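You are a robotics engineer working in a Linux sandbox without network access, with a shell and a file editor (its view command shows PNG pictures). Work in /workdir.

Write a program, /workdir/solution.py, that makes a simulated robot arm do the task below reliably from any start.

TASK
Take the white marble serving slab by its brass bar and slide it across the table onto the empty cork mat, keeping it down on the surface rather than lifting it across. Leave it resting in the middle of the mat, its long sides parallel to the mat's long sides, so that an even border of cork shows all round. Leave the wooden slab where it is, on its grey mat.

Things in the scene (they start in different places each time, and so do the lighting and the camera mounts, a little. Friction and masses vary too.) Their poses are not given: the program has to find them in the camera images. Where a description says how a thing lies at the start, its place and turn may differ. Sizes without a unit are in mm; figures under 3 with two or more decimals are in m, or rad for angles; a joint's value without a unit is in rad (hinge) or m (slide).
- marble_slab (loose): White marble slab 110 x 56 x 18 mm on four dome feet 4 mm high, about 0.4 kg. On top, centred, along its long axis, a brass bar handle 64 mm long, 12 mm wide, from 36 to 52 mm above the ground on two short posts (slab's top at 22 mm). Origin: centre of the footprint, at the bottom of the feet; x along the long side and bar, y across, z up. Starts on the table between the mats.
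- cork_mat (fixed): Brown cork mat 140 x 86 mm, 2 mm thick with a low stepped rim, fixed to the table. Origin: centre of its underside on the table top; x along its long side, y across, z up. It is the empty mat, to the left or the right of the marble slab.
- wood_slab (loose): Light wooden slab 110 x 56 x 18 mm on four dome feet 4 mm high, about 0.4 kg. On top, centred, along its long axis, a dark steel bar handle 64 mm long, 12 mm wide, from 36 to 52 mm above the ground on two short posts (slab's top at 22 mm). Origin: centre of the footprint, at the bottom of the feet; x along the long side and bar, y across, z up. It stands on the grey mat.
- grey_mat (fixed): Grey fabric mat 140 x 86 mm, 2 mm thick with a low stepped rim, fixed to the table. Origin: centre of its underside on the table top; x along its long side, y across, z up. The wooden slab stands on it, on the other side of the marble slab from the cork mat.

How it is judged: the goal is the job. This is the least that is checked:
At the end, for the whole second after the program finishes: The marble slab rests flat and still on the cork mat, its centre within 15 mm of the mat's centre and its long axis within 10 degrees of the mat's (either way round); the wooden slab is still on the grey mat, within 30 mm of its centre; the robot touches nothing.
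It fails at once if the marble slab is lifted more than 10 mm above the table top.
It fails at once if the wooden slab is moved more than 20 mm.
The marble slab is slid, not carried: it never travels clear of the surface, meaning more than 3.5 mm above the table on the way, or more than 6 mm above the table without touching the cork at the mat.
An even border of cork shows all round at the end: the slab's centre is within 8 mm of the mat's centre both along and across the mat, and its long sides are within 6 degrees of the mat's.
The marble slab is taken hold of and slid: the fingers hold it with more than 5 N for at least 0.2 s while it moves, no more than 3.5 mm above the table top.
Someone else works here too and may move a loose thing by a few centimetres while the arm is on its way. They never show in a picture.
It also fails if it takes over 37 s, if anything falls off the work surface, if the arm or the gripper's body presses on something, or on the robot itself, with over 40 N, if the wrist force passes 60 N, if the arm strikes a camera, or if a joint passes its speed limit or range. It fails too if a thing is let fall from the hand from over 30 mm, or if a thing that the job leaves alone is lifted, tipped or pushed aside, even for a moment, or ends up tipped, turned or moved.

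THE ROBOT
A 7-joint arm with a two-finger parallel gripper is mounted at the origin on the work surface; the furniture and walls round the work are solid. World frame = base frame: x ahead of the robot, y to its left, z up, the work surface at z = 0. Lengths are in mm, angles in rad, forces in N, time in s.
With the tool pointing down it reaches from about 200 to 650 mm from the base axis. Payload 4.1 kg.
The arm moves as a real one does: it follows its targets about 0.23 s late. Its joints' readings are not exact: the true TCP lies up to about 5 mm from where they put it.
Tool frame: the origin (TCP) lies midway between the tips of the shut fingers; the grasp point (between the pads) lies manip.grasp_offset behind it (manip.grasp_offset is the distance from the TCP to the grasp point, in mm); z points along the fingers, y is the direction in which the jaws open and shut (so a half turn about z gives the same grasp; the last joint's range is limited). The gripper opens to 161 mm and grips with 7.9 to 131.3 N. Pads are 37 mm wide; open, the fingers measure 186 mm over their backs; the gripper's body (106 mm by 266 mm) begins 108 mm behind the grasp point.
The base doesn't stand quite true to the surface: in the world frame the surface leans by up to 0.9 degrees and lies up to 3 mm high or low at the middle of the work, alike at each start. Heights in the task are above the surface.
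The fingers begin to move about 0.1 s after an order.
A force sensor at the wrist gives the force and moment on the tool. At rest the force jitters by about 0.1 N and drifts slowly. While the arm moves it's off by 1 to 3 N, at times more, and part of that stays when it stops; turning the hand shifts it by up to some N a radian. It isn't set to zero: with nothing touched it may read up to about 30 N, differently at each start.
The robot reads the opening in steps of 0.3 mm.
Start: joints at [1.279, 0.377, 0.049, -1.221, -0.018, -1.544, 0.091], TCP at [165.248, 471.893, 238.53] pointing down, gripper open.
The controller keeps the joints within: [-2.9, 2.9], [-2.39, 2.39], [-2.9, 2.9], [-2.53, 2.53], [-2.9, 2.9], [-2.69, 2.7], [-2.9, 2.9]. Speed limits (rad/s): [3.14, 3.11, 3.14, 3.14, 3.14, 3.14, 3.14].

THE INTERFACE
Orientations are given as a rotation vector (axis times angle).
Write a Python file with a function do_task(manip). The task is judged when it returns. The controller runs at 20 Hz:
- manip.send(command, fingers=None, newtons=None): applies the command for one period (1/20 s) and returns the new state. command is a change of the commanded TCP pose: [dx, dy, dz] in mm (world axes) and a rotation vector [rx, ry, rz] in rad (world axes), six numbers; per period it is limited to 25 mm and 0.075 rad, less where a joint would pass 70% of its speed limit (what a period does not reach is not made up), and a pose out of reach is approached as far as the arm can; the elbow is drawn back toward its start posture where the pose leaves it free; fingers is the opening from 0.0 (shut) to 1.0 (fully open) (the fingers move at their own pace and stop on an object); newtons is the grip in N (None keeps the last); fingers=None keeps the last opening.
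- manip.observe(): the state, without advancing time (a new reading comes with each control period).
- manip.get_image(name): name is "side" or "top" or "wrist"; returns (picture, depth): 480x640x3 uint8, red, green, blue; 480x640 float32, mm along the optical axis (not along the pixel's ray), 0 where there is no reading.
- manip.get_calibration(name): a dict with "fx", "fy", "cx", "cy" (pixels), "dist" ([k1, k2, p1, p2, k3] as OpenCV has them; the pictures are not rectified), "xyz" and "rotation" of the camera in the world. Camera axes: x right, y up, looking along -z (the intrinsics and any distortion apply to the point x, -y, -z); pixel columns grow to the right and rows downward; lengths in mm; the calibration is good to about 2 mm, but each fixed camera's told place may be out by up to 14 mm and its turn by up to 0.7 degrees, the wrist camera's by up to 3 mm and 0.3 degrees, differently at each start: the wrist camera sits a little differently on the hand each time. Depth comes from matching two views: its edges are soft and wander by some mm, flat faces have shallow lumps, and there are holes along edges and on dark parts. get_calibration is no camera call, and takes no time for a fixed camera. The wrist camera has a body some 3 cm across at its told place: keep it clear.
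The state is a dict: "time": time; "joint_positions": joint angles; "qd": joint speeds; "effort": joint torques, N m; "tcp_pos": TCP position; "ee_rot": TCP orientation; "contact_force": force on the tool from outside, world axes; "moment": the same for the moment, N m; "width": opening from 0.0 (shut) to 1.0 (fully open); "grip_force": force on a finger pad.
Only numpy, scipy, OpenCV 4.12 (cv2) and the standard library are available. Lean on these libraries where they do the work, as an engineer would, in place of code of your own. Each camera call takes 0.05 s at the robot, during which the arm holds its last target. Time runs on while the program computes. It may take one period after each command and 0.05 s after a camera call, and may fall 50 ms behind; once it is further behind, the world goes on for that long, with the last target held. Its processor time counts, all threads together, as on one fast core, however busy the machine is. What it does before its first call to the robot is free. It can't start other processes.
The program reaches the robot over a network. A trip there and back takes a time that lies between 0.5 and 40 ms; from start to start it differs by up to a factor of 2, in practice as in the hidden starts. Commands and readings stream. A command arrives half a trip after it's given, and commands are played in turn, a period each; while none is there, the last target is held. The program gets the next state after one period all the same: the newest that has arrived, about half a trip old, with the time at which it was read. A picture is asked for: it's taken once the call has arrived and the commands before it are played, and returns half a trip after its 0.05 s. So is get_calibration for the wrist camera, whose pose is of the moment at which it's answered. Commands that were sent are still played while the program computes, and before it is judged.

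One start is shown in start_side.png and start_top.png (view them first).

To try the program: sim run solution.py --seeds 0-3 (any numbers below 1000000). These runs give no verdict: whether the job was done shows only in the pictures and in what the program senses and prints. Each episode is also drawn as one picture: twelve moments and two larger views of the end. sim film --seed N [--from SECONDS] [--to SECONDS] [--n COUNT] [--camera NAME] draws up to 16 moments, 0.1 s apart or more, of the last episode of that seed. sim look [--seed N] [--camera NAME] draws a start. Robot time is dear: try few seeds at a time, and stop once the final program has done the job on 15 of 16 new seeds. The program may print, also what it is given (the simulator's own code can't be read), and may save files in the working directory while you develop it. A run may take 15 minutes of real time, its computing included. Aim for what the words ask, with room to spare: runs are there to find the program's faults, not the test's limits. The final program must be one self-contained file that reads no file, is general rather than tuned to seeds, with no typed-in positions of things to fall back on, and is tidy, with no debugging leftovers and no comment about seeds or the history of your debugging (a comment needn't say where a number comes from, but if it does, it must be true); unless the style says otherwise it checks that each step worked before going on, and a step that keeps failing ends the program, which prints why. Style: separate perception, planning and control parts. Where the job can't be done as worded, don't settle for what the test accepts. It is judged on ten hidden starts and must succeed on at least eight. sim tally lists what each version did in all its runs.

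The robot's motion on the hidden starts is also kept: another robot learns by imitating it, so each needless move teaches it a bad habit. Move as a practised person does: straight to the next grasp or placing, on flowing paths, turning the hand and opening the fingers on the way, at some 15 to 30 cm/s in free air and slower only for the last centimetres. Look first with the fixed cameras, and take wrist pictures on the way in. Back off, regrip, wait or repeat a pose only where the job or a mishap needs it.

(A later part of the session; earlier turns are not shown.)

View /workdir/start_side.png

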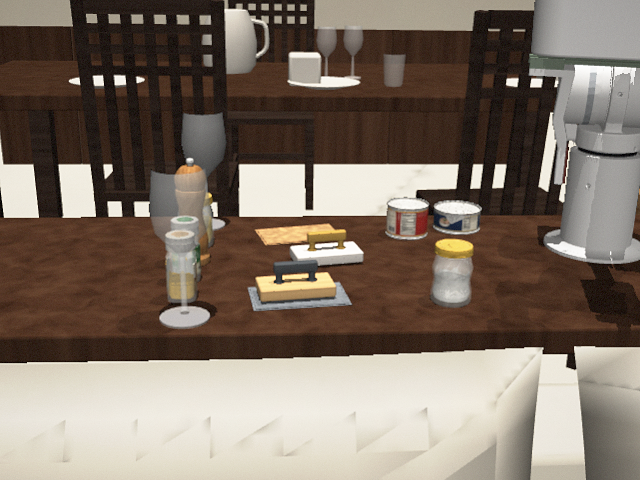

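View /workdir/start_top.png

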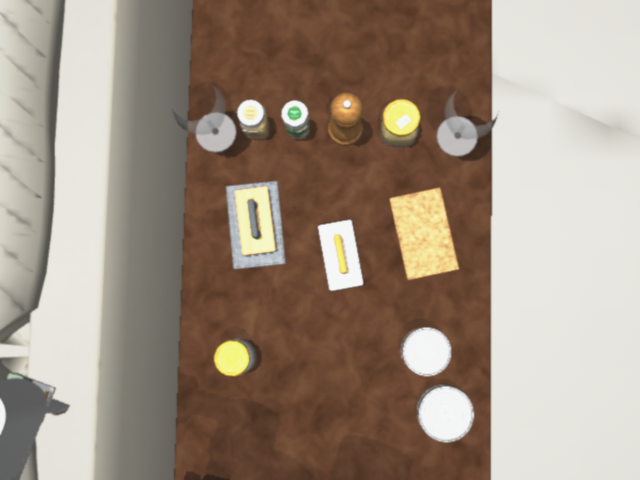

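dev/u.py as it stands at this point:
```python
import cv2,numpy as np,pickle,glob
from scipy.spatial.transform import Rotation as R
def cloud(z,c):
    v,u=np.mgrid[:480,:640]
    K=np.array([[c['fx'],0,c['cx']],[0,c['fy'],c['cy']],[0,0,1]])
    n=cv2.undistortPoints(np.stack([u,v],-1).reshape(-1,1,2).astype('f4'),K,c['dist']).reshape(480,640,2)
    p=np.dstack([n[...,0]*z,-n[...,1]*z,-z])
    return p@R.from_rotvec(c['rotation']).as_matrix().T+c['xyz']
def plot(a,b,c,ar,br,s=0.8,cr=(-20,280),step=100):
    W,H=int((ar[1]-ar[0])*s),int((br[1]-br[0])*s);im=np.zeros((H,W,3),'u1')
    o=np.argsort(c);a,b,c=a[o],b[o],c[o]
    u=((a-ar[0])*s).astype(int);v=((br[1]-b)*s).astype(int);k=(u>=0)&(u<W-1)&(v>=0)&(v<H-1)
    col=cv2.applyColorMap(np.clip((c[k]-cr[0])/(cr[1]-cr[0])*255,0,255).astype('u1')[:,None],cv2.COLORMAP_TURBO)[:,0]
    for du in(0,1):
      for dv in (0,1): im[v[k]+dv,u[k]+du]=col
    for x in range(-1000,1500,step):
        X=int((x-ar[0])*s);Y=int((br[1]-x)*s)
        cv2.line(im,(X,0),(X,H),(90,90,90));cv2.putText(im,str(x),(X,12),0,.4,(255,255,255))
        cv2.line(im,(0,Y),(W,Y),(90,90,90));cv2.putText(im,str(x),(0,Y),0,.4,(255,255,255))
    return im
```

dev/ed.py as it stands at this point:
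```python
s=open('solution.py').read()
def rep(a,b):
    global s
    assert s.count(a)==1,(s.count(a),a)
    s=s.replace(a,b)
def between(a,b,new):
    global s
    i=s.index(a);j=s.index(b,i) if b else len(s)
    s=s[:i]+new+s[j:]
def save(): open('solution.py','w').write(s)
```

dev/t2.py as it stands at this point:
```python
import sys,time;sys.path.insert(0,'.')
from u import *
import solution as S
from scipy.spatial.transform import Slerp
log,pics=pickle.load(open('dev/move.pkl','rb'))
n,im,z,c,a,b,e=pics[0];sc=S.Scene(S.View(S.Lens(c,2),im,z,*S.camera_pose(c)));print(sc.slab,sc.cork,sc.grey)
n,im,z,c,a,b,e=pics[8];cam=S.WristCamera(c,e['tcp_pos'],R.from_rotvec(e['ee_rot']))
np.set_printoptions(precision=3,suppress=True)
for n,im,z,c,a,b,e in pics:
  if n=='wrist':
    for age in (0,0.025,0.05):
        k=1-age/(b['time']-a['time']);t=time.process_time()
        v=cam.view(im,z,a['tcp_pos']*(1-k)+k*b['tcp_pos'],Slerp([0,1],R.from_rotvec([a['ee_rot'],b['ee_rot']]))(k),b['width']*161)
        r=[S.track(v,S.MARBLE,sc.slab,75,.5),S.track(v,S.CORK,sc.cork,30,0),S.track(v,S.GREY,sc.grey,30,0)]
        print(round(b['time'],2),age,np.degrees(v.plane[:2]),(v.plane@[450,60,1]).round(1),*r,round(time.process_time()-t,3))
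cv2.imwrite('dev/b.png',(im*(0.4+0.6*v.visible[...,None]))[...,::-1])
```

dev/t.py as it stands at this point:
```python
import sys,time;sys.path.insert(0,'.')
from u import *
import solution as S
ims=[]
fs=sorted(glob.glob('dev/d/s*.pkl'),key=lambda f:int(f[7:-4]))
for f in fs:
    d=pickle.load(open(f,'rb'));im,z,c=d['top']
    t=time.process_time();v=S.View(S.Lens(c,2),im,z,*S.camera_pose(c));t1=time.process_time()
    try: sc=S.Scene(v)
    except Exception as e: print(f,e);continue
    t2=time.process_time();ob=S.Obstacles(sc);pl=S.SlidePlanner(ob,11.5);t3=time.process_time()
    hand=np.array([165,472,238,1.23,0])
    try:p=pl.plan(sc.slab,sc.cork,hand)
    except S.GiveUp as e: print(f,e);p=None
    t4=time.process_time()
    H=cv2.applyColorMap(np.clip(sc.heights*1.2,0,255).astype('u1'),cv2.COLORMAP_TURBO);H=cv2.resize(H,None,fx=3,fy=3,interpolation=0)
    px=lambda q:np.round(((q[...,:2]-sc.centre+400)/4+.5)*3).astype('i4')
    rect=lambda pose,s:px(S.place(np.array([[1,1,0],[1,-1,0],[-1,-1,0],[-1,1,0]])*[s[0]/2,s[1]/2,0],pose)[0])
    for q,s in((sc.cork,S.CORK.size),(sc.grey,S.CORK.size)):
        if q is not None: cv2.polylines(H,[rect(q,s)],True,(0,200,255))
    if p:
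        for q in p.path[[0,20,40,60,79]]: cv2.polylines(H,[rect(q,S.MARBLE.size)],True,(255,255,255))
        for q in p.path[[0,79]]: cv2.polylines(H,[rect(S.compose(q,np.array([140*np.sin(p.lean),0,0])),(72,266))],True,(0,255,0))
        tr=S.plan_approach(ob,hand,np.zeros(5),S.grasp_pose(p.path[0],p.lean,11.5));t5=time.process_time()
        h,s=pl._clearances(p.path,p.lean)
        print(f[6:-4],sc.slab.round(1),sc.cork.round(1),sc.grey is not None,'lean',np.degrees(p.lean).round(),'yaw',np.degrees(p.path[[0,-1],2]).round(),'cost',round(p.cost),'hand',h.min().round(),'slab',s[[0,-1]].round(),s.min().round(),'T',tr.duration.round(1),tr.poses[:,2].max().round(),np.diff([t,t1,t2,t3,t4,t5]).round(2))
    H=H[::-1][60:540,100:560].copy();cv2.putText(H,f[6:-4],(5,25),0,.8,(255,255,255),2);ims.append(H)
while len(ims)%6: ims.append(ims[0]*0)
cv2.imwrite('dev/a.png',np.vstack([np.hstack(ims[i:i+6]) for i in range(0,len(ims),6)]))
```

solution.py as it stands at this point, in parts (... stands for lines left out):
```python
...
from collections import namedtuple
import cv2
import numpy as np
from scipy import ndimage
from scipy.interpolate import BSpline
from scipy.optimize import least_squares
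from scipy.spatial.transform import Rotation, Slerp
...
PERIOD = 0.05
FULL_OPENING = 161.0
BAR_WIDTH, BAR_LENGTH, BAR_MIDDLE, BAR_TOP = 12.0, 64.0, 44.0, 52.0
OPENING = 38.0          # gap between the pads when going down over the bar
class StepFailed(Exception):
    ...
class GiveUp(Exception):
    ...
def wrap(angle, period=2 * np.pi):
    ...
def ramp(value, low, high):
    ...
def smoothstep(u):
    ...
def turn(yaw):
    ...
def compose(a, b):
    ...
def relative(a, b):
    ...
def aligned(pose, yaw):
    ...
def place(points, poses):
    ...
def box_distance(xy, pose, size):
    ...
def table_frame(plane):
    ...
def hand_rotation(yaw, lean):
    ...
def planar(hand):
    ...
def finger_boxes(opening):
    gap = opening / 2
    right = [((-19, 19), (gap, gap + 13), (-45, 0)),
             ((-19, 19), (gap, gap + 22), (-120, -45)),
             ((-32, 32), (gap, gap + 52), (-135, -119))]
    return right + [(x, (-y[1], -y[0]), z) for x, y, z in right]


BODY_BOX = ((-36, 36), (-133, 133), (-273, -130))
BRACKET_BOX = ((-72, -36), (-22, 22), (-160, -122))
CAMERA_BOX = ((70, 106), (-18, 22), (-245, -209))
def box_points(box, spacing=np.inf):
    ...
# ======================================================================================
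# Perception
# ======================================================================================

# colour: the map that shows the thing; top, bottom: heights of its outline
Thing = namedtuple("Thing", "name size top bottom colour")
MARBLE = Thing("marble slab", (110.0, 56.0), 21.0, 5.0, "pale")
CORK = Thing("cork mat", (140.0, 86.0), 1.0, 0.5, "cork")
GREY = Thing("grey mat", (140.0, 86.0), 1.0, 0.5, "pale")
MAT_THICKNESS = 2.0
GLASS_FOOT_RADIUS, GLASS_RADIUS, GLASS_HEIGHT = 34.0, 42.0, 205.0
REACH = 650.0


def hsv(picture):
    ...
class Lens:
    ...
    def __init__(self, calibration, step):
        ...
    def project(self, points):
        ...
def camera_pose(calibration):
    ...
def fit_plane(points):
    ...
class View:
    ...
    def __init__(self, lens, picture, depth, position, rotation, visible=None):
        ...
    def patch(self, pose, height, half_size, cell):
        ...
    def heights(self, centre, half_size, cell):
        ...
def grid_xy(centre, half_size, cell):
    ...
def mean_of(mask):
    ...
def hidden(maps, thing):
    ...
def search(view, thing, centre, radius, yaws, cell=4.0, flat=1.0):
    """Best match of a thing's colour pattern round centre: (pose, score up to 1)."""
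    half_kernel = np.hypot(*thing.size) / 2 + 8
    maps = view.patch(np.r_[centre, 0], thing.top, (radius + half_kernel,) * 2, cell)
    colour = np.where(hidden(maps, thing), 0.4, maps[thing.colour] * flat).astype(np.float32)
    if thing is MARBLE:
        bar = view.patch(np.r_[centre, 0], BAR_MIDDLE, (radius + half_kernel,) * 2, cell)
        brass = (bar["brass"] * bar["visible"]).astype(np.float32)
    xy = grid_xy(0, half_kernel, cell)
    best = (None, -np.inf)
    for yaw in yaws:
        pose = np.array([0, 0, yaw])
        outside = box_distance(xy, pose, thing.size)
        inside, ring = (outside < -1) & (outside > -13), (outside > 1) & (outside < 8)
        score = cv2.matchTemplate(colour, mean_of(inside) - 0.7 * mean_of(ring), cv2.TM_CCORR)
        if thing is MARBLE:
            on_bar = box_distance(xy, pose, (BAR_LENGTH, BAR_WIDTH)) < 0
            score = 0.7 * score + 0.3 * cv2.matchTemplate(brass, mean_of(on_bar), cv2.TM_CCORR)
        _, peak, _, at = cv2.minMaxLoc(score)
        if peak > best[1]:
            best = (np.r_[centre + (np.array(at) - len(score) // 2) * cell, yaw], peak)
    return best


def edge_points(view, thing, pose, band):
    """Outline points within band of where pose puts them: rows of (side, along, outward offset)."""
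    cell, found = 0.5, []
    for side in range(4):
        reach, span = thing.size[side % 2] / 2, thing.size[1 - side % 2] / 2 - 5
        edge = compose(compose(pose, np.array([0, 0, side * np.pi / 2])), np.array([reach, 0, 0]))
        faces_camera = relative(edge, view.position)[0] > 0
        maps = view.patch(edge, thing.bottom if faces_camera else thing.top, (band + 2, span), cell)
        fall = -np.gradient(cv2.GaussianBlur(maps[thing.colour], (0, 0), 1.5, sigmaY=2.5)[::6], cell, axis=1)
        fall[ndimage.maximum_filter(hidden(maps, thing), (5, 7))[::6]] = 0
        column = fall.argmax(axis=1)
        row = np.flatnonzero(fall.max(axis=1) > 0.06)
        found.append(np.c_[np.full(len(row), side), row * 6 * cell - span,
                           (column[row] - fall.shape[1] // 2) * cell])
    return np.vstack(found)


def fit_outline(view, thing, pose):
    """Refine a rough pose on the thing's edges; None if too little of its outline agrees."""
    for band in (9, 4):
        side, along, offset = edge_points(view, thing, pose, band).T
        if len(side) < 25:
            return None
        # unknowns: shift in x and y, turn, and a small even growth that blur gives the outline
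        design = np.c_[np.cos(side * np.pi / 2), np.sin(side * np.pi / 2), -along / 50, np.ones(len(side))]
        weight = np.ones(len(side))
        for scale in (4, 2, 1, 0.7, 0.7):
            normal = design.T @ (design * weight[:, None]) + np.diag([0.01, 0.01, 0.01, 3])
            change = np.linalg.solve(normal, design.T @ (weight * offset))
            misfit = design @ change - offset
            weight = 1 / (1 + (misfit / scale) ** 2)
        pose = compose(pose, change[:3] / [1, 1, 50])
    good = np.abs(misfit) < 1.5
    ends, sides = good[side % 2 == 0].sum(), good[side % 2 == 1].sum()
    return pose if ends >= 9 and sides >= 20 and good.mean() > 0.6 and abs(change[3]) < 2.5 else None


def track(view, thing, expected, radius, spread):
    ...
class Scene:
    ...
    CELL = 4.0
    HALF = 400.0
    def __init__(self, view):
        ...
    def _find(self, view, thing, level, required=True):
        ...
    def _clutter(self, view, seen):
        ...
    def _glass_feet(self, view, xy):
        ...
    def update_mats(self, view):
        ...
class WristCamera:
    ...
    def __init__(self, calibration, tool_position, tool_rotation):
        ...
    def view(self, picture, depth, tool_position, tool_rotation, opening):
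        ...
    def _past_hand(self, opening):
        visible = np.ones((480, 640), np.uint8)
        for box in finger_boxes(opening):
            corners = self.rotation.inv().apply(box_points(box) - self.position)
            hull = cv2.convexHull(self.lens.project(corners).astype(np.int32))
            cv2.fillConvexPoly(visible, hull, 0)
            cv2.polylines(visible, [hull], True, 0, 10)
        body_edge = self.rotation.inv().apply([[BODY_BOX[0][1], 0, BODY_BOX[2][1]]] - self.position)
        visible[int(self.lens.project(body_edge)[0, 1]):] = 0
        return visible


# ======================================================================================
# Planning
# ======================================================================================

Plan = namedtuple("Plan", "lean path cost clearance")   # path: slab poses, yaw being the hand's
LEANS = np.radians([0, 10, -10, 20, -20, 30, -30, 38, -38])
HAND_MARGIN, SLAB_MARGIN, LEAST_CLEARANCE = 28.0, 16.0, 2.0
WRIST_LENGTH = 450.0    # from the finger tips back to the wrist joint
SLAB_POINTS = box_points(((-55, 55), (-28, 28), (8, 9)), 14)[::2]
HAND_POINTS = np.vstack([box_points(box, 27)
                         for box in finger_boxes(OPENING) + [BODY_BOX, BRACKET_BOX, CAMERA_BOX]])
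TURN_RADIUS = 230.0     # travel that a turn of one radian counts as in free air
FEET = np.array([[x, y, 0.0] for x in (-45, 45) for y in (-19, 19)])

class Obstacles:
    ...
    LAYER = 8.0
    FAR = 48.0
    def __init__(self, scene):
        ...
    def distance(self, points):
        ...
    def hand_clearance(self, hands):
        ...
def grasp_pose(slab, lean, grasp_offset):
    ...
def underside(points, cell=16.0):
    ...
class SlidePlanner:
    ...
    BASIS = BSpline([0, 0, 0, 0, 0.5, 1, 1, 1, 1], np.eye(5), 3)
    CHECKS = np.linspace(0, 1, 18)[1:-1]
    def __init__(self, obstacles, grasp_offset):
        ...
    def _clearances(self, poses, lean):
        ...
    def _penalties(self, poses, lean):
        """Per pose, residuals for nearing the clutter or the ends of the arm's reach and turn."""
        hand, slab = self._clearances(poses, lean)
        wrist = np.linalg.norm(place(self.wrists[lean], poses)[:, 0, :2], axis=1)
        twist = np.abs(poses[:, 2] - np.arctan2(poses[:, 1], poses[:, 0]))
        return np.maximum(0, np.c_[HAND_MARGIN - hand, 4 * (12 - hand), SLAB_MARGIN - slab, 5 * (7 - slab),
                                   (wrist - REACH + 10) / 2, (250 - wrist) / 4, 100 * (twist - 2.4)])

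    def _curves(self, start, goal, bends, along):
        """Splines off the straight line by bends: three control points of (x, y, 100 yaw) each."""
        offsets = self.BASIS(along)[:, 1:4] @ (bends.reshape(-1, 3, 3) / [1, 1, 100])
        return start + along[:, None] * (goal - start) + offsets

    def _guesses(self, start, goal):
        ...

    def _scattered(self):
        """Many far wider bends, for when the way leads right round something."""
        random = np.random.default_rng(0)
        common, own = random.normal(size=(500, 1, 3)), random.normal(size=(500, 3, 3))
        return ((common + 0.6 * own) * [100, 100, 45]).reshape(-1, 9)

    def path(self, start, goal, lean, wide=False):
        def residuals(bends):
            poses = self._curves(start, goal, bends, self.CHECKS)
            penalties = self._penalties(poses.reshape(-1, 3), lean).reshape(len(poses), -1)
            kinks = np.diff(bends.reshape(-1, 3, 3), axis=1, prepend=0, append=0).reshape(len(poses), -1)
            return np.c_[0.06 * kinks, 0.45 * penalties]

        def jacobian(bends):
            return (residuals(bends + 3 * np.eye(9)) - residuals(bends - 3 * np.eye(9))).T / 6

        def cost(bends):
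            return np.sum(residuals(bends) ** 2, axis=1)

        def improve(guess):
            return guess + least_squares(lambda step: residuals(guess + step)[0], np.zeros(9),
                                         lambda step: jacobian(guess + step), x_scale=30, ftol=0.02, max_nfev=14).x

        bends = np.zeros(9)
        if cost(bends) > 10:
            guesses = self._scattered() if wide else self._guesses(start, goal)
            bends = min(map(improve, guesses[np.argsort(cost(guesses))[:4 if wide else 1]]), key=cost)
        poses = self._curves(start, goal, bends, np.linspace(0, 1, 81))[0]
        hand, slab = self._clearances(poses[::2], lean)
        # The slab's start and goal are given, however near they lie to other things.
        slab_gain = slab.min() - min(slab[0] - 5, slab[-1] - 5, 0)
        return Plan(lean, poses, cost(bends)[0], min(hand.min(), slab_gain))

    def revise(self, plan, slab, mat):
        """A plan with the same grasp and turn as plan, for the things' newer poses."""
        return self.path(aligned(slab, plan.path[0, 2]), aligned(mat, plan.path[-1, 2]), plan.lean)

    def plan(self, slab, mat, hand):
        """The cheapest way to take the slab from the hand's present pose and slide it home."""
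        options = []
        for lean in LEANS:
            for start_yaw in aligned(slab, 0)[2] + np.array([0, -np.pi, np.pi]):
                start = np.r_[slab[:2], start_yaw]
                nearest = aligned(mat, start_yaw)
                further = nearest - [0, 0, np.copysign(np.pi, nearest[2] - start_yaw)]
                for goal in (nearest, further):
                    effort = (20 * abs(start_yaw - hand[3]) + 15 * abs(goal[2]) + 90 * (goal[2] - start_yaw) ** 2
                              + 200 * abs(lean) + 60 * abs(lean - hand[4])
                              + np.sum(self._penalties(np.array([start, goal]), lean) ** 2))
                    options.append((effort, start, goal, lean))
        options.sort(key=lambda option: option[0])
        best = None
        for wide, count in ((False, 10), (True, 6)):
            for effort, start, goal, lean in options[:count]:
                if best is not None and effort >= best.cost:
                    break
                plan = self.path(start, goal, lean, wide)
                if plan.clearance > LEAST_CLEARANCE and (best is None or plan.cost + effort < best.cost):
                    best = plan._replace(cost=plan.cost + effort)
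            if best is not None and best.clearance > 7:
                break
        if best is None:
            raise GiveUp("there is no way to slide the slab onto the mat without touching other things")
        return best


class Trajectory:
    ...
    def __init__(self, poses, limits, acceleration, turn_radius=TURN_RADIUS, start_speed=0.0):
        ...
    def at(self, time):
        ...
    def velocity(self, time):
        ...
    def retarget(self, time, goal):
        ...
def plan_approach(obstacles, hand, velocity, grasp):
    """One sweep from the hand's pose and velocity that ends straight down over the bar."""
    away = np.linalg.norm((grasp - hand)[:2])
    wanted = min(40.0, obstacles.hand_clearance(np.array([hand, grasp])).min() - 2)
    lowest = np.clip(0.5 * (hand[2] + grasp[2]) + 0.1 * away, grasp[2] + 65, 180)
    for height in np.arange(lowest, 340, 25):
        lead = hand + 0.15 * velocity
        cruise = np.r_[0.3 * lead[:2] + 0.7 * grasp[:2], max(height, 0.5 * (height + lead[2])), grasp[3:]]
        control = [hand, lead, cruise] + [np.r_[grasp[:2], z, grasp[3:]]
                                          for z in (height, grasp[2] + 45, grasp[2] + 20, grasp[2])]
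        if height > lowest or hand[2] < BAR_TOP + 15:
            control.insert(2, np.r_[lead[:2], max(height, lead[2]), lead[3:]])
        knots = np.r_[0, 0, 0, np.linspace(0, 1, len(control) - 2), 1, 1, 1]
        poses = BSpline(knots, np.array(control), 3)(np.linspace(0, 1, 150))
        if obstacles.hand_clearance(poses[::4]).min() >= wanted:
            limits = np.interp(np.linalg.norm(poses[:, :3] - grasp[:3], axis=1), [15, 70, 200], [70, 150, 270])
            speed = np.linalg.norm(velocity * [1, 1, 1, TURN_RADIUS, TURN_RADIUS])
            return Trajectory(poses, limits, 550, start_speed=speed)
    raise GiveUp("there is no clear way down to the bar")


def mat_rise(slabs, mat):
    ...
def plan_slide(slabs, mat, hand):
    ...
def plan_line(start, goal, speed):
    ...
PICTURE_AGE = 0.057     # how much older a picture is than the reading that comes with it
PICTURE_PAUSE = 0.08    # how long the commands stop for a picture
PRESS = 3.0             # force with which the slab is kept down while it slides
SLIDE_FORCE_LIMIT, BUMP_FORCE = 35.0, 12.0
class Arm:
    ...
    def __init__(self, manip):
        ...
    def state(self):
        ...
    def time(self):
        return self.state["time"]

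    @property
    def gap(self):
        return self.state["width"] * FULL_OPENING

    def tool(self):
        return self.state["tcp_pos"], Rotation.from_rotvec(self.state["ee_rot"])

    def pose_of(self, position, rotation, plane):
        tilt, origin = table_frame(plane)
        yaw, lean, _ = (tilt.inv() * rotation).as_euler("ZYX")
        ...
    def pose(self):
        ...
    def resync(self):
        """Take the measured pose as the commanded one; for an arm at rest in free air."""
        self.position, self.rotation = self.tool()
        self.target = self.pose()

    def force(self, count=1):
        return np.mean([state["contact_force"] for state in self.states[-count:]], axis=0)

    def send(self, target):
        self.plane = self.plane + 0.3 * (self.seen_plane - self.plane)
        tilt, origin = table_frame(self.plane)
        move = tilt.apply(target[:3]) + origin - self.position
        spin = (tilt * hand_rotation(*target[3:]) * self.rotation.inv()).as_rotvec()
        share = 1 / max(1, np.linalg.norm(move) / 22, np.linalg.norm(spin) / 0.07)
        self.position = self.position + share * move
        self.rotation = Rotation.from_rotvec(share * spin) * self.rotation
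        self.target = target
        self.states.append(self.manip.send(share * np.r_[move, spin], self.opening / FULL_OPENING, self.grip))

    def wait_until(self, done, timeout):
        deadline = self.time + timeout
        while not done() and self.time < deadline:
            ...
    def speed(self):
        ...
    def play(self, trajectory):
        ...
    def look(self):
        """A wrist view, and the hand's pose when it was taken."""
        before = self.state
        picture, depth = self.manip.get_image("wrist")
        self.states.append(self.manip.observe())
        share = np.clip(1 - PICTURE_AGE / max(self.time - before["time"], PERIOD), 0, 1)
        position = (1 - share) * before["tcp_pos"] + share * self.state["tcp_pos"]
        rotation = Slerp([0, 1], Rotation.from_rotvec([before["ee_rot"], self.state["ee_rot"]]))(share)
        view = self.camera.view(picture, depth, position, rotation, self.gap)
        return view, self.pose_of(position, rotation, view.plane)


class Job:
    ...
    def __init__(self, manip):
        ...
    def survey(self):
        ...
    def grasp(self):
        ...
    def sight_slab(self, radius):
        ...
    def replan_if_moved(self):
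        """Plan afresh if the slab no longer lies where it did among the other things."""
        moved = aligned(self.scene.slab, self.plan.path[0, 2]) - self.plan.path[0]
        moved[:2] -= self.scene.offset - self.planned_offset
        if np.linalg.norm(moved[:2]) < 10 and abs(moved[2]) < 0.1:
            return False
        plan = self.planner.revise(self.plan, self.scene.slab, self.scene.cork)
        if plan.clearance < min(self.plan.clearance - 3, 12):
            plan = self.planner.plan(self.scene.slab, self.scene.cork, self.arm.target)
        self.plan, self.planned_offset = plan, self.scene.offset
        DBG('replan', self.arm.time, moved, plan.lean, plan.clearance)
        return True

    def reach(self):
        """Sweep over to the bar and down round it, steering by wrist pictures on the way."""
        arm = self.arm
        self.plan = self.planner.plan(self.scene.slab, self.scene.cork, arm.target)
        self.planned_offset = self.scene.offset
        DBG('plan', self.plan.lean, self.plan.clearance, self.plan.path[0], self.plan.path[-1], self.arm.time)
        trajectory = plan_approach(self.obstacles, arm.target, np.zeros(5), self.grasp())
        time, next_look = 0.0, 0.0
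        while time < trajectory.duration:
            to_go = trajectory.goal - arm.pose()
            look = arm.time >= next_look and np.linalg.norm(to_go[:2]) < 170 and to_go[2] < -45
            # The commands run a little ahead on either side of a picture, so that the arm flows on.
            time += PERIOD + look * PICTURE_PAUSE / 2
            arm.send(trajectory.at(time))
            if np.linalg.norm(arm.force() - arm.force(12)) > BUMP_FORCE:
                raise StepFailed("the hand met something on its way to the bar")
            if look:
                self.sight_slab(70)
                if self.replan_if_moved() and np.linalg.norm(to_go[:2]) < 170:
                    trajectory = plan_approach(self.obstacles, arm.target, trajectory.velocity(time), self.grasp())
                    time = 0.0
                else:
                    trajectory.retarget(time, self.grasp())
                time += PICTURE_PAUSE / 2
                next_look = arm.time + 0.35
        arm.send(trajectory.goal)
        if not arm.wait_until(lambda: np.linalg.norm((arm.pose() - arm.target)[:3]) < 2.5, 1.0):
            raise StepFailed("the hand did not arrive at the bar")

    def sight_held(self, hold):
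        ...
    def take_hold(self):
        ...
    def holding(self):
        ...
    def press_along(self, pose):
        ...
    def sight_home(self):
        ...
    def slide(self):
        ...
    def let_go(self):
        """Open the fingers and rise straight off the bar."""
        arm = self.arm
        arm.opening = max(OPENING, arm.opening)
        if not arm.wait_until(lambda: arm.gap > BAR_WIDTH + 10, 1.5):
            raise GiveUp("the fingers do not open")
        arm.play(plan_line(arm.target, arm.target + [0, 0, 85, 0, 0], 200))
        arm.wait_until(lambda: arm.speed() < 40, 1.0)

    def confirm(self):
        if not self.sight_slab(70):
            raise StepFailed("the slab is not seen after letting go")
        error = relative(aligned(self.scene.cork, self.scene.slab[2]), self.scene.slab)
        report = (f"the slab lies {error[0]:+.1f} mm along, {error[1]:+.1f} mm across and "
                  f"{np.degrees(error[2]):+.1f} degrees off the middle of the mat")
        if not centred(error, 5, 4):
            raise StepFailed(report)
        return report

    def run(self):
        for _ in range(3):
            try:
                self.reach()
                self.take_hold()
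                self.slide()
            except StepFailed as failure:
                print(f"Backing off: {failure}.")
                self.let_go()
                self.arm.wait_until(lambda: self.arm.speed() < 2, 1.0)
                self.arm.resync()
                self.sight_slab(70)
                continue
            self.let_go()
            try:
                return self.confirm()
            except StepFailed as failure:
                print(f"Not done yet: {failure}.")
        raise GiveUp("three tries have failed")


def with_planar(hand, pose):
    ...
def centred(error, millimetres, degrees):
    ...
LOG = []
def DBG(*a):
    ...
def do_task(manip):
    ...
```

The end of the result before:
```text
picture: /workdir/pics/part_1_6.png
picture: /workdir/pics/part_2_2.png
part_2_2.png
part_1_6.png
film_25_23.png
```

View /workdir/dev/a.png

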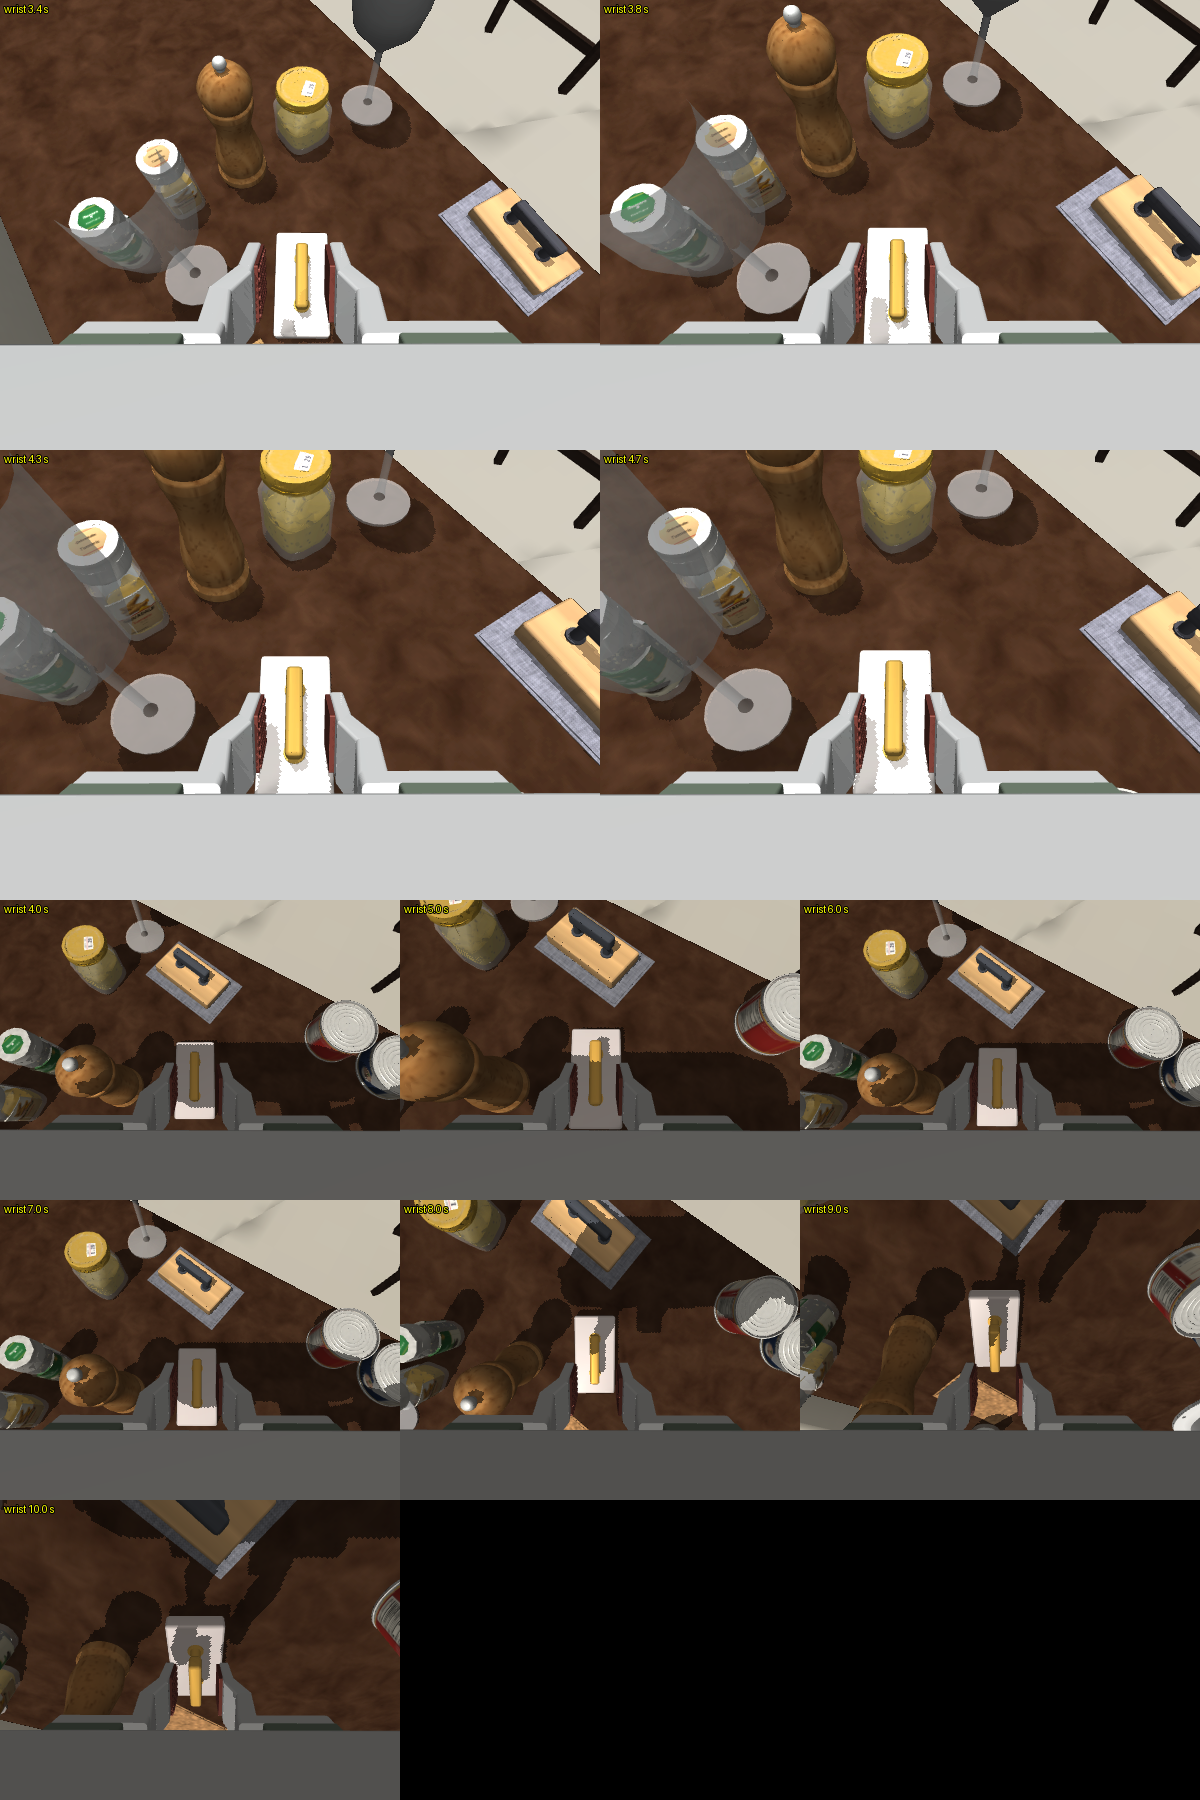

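```bash
cd /workdir; cat > dev/k.py <<'E'
from u import *
from scipy.optimize import least_squares
import itertools
log,pics=pickle.load(open('dev/move.pkl','rb'))
Q=np.array([s['joint_positions'] for s,_ in log]);P=np.array([s['tcp_pos'] for s,_ in log]);RR=R.from_rotvec([s['ee_rot'] for s,_ in log])
def chain(q,sg):
    r=R.identity(len(q));out=[]
    for i,a in enumerate('zyzyzyz'):
        r=r*R.from_euler(a,q[:,i]*sg[i]);out.append(r)
    return out
best=min(itertools.product((1,-1),repeat=7),key=lambda sg:((chain(Q,sg)[-1].inv()*RR)*(chain(Q[:1],sg)[-1].inv()*RR[:1]).inv()).magnitude().max())
c=chain(Q,best);print(best,(c[-1].inv()*RR).as_rotvec()[[0,-1]].round(3))
for cols in ([(0,2),(2,2),(4,2),(6,2)],[(0,2),(2,2),(4,2),(6,2),(2,0),(4,0),(4,1),(5,0),(0,1),(2,1)]):
    A=np.stack([c[i].as_matrix()[:,:,k].ravel() for i,k in cols],1);x=np.linalg.lstsq(A,P.ravel(),rcond=None)[0];print(cols,x.round(1),np.abs(A@x-P.ravel()).max())
E
python3 dev/k.py
```

```text
(1, 1, 1, -1, 1, -1, 1) [[-0.     0.     3.142]
 [-0.    -0.     3.142]]
[(0, 2), (2, 2), (4, 2), (6, 2)] [1609.6  188.4  391.7 1512.2] 50.279770855405104
[(0, 2), (2, 2), (4, 2), (6, 2), (2, 0), (4, 0), (4, 1), (5, 0), (0, 1), (2, 1)] [276.6 415.6 341.6 414.2  -0.    0.  -50.4   0.   76.4 -64.4] 2.4442670110147446e-12
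```

```bash
cd /workdir; cat > dev/e4.py <<'E'
from ed import *
# perception
rep("((-19, 19), (gap, gap + 22), (-120, -45))","((-19, 19), (gap + 4, gap + 22), (-120, -45))")
rep("cv2.polylines(visible, [hull], True, 0, 10)","cv2.polylines(visible, [hull], True, 0, 7)")
rep('''CORK = Thing(''','''BAR = Thing("brass bar", (BAR_LENGTH, BAR_WIDTH), BAR_TOP - 2, 38.0, "brass")
CORK = Thing(''')
rep("on_bar = box_distance(xy, pose, (BAR_LENGTH, BAR_WIDTH)) < 0","on_bar = box_distance(xy, pose, BAR.size) < 0")
rep("def edge_points(view, thing, pose, band):","def edge_points(view, thing, pose, band, sides=range(4)):")
rep("    for side in range(4):","    for side in sides:")
rep('''        side, along, offset = edge_points(view, thing, pose, band).T
        if len(side) < 25:
''','''        points = edge_points(view, thing, pose, band)
        if thing is MARBLE:     # the bar's sides show between the fingers where the slab's do not
            points = np.vstack([points, edge_points(view, BAR, pose, band, sides=(1, 3))])
        side, along, offset = points.T
        if len(side) < 25:
''')
rep("ends >= 9 and sides >= 20","ends >= 7 and sides >= 16")
# kinematics
rep("WRIST_LENGTH = 450.0    # from the finger tips back to the wrist joint","SHOULDER_HEIGHT, UPPER_ARM, FOREARM, WRIST_LENGTH = 277.0, 416.0, 342.0, 414.0")
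between("        wrist = np.linalg.norm(place(self.wrists","    def _curves",'''        span, bend, last_joint = self._posture(poses, lean)
        twist = np.maximum(np.abs(poses[:, 2] - np.arctan2(poses[:, 1], poses[:, 0])), np.abs(last_joint))
        return np.maximum(0, np.c_[HAND_MARGIN - hand, 4 * (12 - hand), SLAB_MARGIN - slab, 5 * (7 - slab),
                                   span - 705, (290 - span) / 2, 100 * (0.45 - bend), 150 * (twist - 2.45)])

    def _posture(self, poses, lean):
        """With the elbow up: distance from shoulder to wrist, the wrist's bend and the last joint's angle."""
        x, y, z = (place(self.wrists[lean], poses)[:, 0] - [0, 0, SHOULDER_HEIGHT]).T
        span = np.sqrt(x ** 2 + y ** 2 + z ** 2)
        at_wrist = np.arccos(np.clip((span ** 2 + FOREARM ** 2 - UPPER_ARM ** 2) / (2 * span * FOREARM), -1, 1))
        pitch, heading = np.arccos(z / span) + at_wrist, np.arctan2(y, x) - poses[:, 2]
        forearm = np.c_[np.sin(pitch) * np.cos(heading), np.sin(pitch) * np.sin(heading), np.cos(pitch)]
        forearm = forearm @ hand_rotation(0, lean).as_matrix()
        return span, np.arccos(np.clip(forearm[:, 2], -1, 1)), np.arctan2(-forearm[:, 1], forearm[:, 0])

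''')
between("    def plan(self, slab","                    options.append",'''    def plan(self, slab, mat, hand, under_way=False):
        """The cheapest way to take the slab and slide it home; a hand under way is loath to turn anew."""
        reluctance = 15 if under_way else 1
        options = []
        for lean in LEANS:
            for start_yaw in aligned(slab, 0)[2] + np.array([0, -np.pi, np.pi]):
                start = np.r_[slab[:2], start_yaw]
                nearest = aligned(mat, start_yaw)
                further = nearest - [0, 0, np.copysign(np.pi, nearest[2] - start_yaw)]
                for goal in (nearest, further):
                    effort = (reluctance * (25 * abs(start_yaw - hand[3]) + 40 * abs(lean - hand[4]))
                              + 15 * abs(goal[2]) + 90 * (goal[2] - start_yaw) ** 2 + 220 * abs(lean)
                              + np.sum(self._penalties(np.array([start, goal]), lean) ** 2))
''')
rep('''    def revise(self, plan, slab, mat):
        """A plan with the same grasp and turn as plan, for the things' newer poses."""
        return self.path(aligned(slab, plan.path[0, 2]), aligned(mat, plan.path[-1, 2]), plan.lean)
''','''    def revise(self, plan, slab, mat):
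        """A plan with the same grasp and turn as plan, for the things' newer poses."""
        return self.path(aligned(slab, plan.path[0, 2]), aligned(mat, plan.path[-1, 2]), plan.lean,
                         known=plan.bends)
''')
rep("def path(self, start, goal, lean, wide=False):","def path(self, start, goal, lean, wide=False, known=np.zeros(9)):")
rep("guesses = self._scattered() if wide else self._guesses(start, goal)","guesses = np.vstack([known, self._scattered() if wide else self._guesses(start, goal)])")
rep("Plan(lean, poses, cost","Plan(lean, bends, poses, cost")
rep('"lean path cost clearance")   #','"lean bends path cost clearance")   #')
rep('''        if plan.clearance < min(self.plan.clearance - 3, 12):
            plan = self.planner.plan(self.scene.slab, self.scene.cork, self.arm.target)
''','''        if plan.clearance < min(self.plan.clearance - 3, 12):
            plan = self.planner.plan(self.scene.slab, self.scene.cork, self.grasp(), under_way=True)
''')
# control
rep('''        self.target = self.pose()

''','''        self.target = self.pose()
        self.sent = [self.target] * 16

    def astray(self):
        """How far the hand is from the path lately commanded, however late it follows that."""
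        path = np.array(self.sent[-16:])
        path = np.linspace(path[:-1], path[1:], 6).reshape(-1, 5)
        return np.linalg.norm((path - self.pose()) * TRAVEL, axis=1).min()

    def halt(self):
        """Take back the commands that the arm has yet to follow, and come to rest."""
        back = self.sent[-7]
        for _ in range(8):
            self.send(back)
        self.wait_until(lambda: self.speed() < 3, 1.0)
        if self.astray() > 5:
            self.resync()

''')
rep("        self.target = target\n","        self.target = target\n        self.sent.append(target)\n")
rep("FEET = ","TRAVEL = np.array([1, 1, 1, TURN_RADIUS, TURN_RADIUS])\nFEET = ")
rep("velocity * [1, 1, 1, TURN_RADIUS, TURN_RADIUS]","velocity * TRAVEL")
rep('''                raise StepFailed("the hand met something on its way to the bar")
''','''                raise StepFailed("the hand met something on its way to the bar")
            AST.append(arm.astray())
            if arm.astray() > 18:
                raise StepFailed("the arm did not follow its path")
''')
rep('''                if self.replan_if_moved() and np.linalg.norm(to_go[:2]) < 170:
                    trajectory = plan_approach(self.obstacles, arm.target, trajectory.velocity(time), self.grasp())
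                    time = 0.0
''','''                if self.replan_if_moved():
                    arm.read()
                    velocity = trajectory.velocity(time) * ramp(arm.time - looked_at, 0.5, 0.2)
                    trajectory, time = plan_approach(self.obstacles, arm.target, velocity, self.grasp()), 0.0
''')
rep('''            if look:
                self.sight_slab(70)
''','''            if look:
                looked_at = arm.time
                self.sight_slab(70)
''')
rep('''        self.states.append(self.manip.observe())
''','''        self.read()
''')
rep('''    def tool(self):''','''    def read(self):
        self.states.append(self.manip.observe())

    def tool(self):''')
rep('''                self.let_go()
                self.arm.wait_until(lambda: self.arm.speed() < 2, 1.0)
                self.arm.resync()
                self.sight_slab(70)
''','''                self.arm.halt()
                self.let_go()
                self.sight_slab(70)
''')
rep('''        arm.play(plan_line(arm.target, arm.target + [0, 0, 85, 0, 0], 200))
''','''        arm.play(plan_line(arm.target, np.r_[arm.target[:2], max(arm.target[2], 120), arm.target[3:]], 200))
''')
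rep("LOG = []\n","LOG = []\nAST = []\nPICS = []\n")
rep("    if LOG:\n","    import pickle; pickle.dump(PICS, open('dev/pics_%d.pkl' % (1000 * PICS[0][0].picture.mean()), 'wb')) if 0 else None\n    DBG('astray', max(AST))\n    if LOG:\n")
save()
E
python3 dev/e4.py; sed -i "s/print(f\[6:-4\],sc.slab.round(1),sc.cork.round(1),/print(f[6:-4],[x[[0,-1]].round(2) for x in pl._posture(p.path,p.lean)],/" dev/t.py; OMP_NUM_THREADS=1 OPENBLAS_NUM_THREADS=1 python3 dev/t.py | sed 's/array//g';  OMP_NUM_THREADS=1 python3 dev/t2.py 2>&1| grep " 0.05 "; python3 -c "
import solution as S,numpy as np
print(S.SlidePlanner(None,11.5)._posture(np.array([[563,-17,1.13],[450,163,-.19]]),S.LEANS[1]))"
```

```text
s0 [([560.55, 488.25]), ([1.05, 0.93]), ([-1.07,  0.71])] True lean 0.0 yaw [ 78. -14.] cost 243 hand 30.0 slab [22. 45.] 19.0 T 3.2 238.0 [0.02 0.11 0.04 0.02 0.01]
s1 [([410.47, 453.31]), ([0.47, 0.54]), ([ 0.6 , -0.66])] True lean -20.0 yaw [-7. 13.] cost 139 hand 30.0 slab [48. 19.] 19.0 T 3.7 238.0 [0.01 0.11 0.04 0.01 0.01]
s2 [([440.64, 342.93]), ([0.9 , 0.56]), ([2.08, 1.86])] True lean -30.0 yaw [-59. -12.] cost 477 hand 13.0 slab [48. 18.] 18.0 T 4.2 238.0 [0.01 0.1  0.03 0.14 0.01]
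s3 [([533.08, 440.16]), ([0.96, 0.7 ]), ([-1.43, -0.39])] True lean -10.0 yaw [69.  3.] cost 221 hand 23.0 slab [22. 47.] 15.0 T 3.6 238.0 [0.01 0.1  0.03 0.08 0.01]
s6 [([398.61, 287.83]), ([0.71, 0.51]), ([2.15, 2.34])] True lean -38.0 yaw [-35.  -3.] cost 250 hand 27.0 slab [45. 48.] 19.0 T 4.0 238.0 [0.01 0.1  0.03 0.01 0.01]
s7 [([561.67, 597.44]), ([1.05, 1.12]), ([ 0.46, -0.04])] True lean 0.0 yaw [-27.  -7.] cost 54 hand 28.0 slab [48. 26.] 26.0 T 4.1 238.0 [0.01 0.1  0.03 0.07 0.01]
s9 [([454.46, 510.77]), ([0.84, 0.78]), ([ 1.44, -0.15])] True lean -10.0 yaw [-62.   8.] cost 239 hand 31.0 slab [42. 29.] 29.0 T 4.3 238.0 [0.01 0.1  0.04 0.01 0.01]
s11 [([464.24, 504.68]), ([0.9 , 0.96]), ([-1.39,  0.58])] True lean 0.0 yaw [ 78. -13.] cost 238 hand 28.0 slab [17. 46.] 17.0 T 3.5 238.0 [0.01 0.1  0.03 0.01 0.01]
s14 [([441.05, 540.13]), ([0.73, 0.83]), ([-0.79, -0.16])] True lean -10.0 yaw [43. 11.] cost 108 hand 24.0 slab [17. 23.] 15.0 T 3.3 238.0 [0.01 0.1  0.03 0.07 0.01]
s16 [([585.19, 395.63]), ([1.3 , 0.44]), ([-2.41, -0.46])] True lean -20.0 yaw [127.  -4.] cost 790 hand 14.0 slab [32. 24.] 24.0 T 3.6 238.0 [0.01 0.1  0.03 0.01 0.01]
s18 [([535.28, 460.13]), ([1. , 0.9]), ([0.87, 0.16])] True lean 0.0 yaw [-36. -12.] cost 66 hand 34.0 slab [21. 44.] 21.0 T 3.9 238.0 [0.01 0.11 0.03 0.01 0.01]
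s20 [([554.8, 582.8]), ([1.1 , 1.25]), ([-1.08, -0.26])] True lean 10.0 yaw [88.  1.] cost 303 hand 22.0 slab [21. 18.] 16.0 T 3.2 238.0 [0.01 0.1  0.03 0.06 0.01]
s21 [([473.27, 568.11]), ([0.75, 0.91]), ([0.5, 0.6])] True lean -10.0 yaw [-16. -12.] cost 116 hand 23.0 slab [42. 14.] 14.0 T 3.9 238.0 [0.01 0.11 0.03 0.08 0.01]
s23 [([629.63, 393.18]), ([1.36, 0.56]), ([2.26, 1.13])] True lean -20.0 yaw [-115.  -12.] cost 835 hand 17.0 slab [28. 31.] 7.0 T 5.2 238.0 [0.01 0.11 0.03 1.84 0.01]
s24 [([479.34, 450.11]), ([0.92, 0.88]), ([ 0.18, -0.22])] True lean 0.0 yaw [-10.   0.] cost 93 hand 34.0 slab [42.  9.] 9.0 T 3.8 238.0 [0.01 0.11 0.03 0.01 0.01]
s25 [([584.42, 574.68]), ([1.09, 1.07]), ([0.18, 0.47])] True lean 0.0 yaw [-11.  -3.] cost 83 hand 23.0 slab [11. 48.] 11.0 T 4.1 238.0 [0.01 0.1  0.03 0.01 0.01]
s28 [([397.71, 548.21]), ([0.66, 0.87]), ([0.48, 0.59])] True lean -10.0 yaw [ -5. -13.] cost 89 hand 26.0 slab [25. 21.] 21.0 T 3.5 238.0 [0.01 0.1  0.03 0.01 0.01]
s29 [([481.51, 499.47]), ([0.92, 0.95]), ([-0.54, -0.3 ])] True lean 0.0 yaw [28.  5.] cost 35 hand 46.0 slab [48. 33.] 33.0 T 3.6 238.0 [0.01 0.1  0.03 0.01 0.01]
1.48 0.05 [ 0.089 -0.18 ] 4.1 [486.917  67.894   0.008] [449.611 -69.586   3.013] [531.132 216.515   2.883] 0.026
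1.95 0.05 [ 0.023 -0.205] 4.0 [485.746  70.836   0.014] [449.36  -67.09    3.018] [529.077 219.536   2.888] 0.026
2.39 0.05 [-0.035 -0.289] 3.4 [468.064  42.1     0.012] [448.401 -69.101   3.015] [529.335 217.492   2.886] 0.025
3.42 0.05 [-0.065 -0.305] 3.3 [467.144  43.538   0.015] [447.782 -67.609   3.019] [527.319 219.299   2.89 ] 0.026
4.15 0.05 [-0.068 -0.318] 1.8 [467.107  43.569   0.014] [447.741 -67.647   3.019] [527.305 219.231   2.889] 0.025
5.22 0.05 [-0.076 -0.322] 3.3 [467.212  44.059   0.017] [447.694 -67.043   3.018] [526.992 219.852   2.891] 0.026
7.56 0.05 [-0.137 -0.014] 3.2 [467.887  46.911   0.016] None [528.177 222.296   2.889] 0.026
(array([619.22114619, 568.07490104]), array([1.24682133, 1.21021505]), array([-0.98889705,  0.4322233 ]))
```

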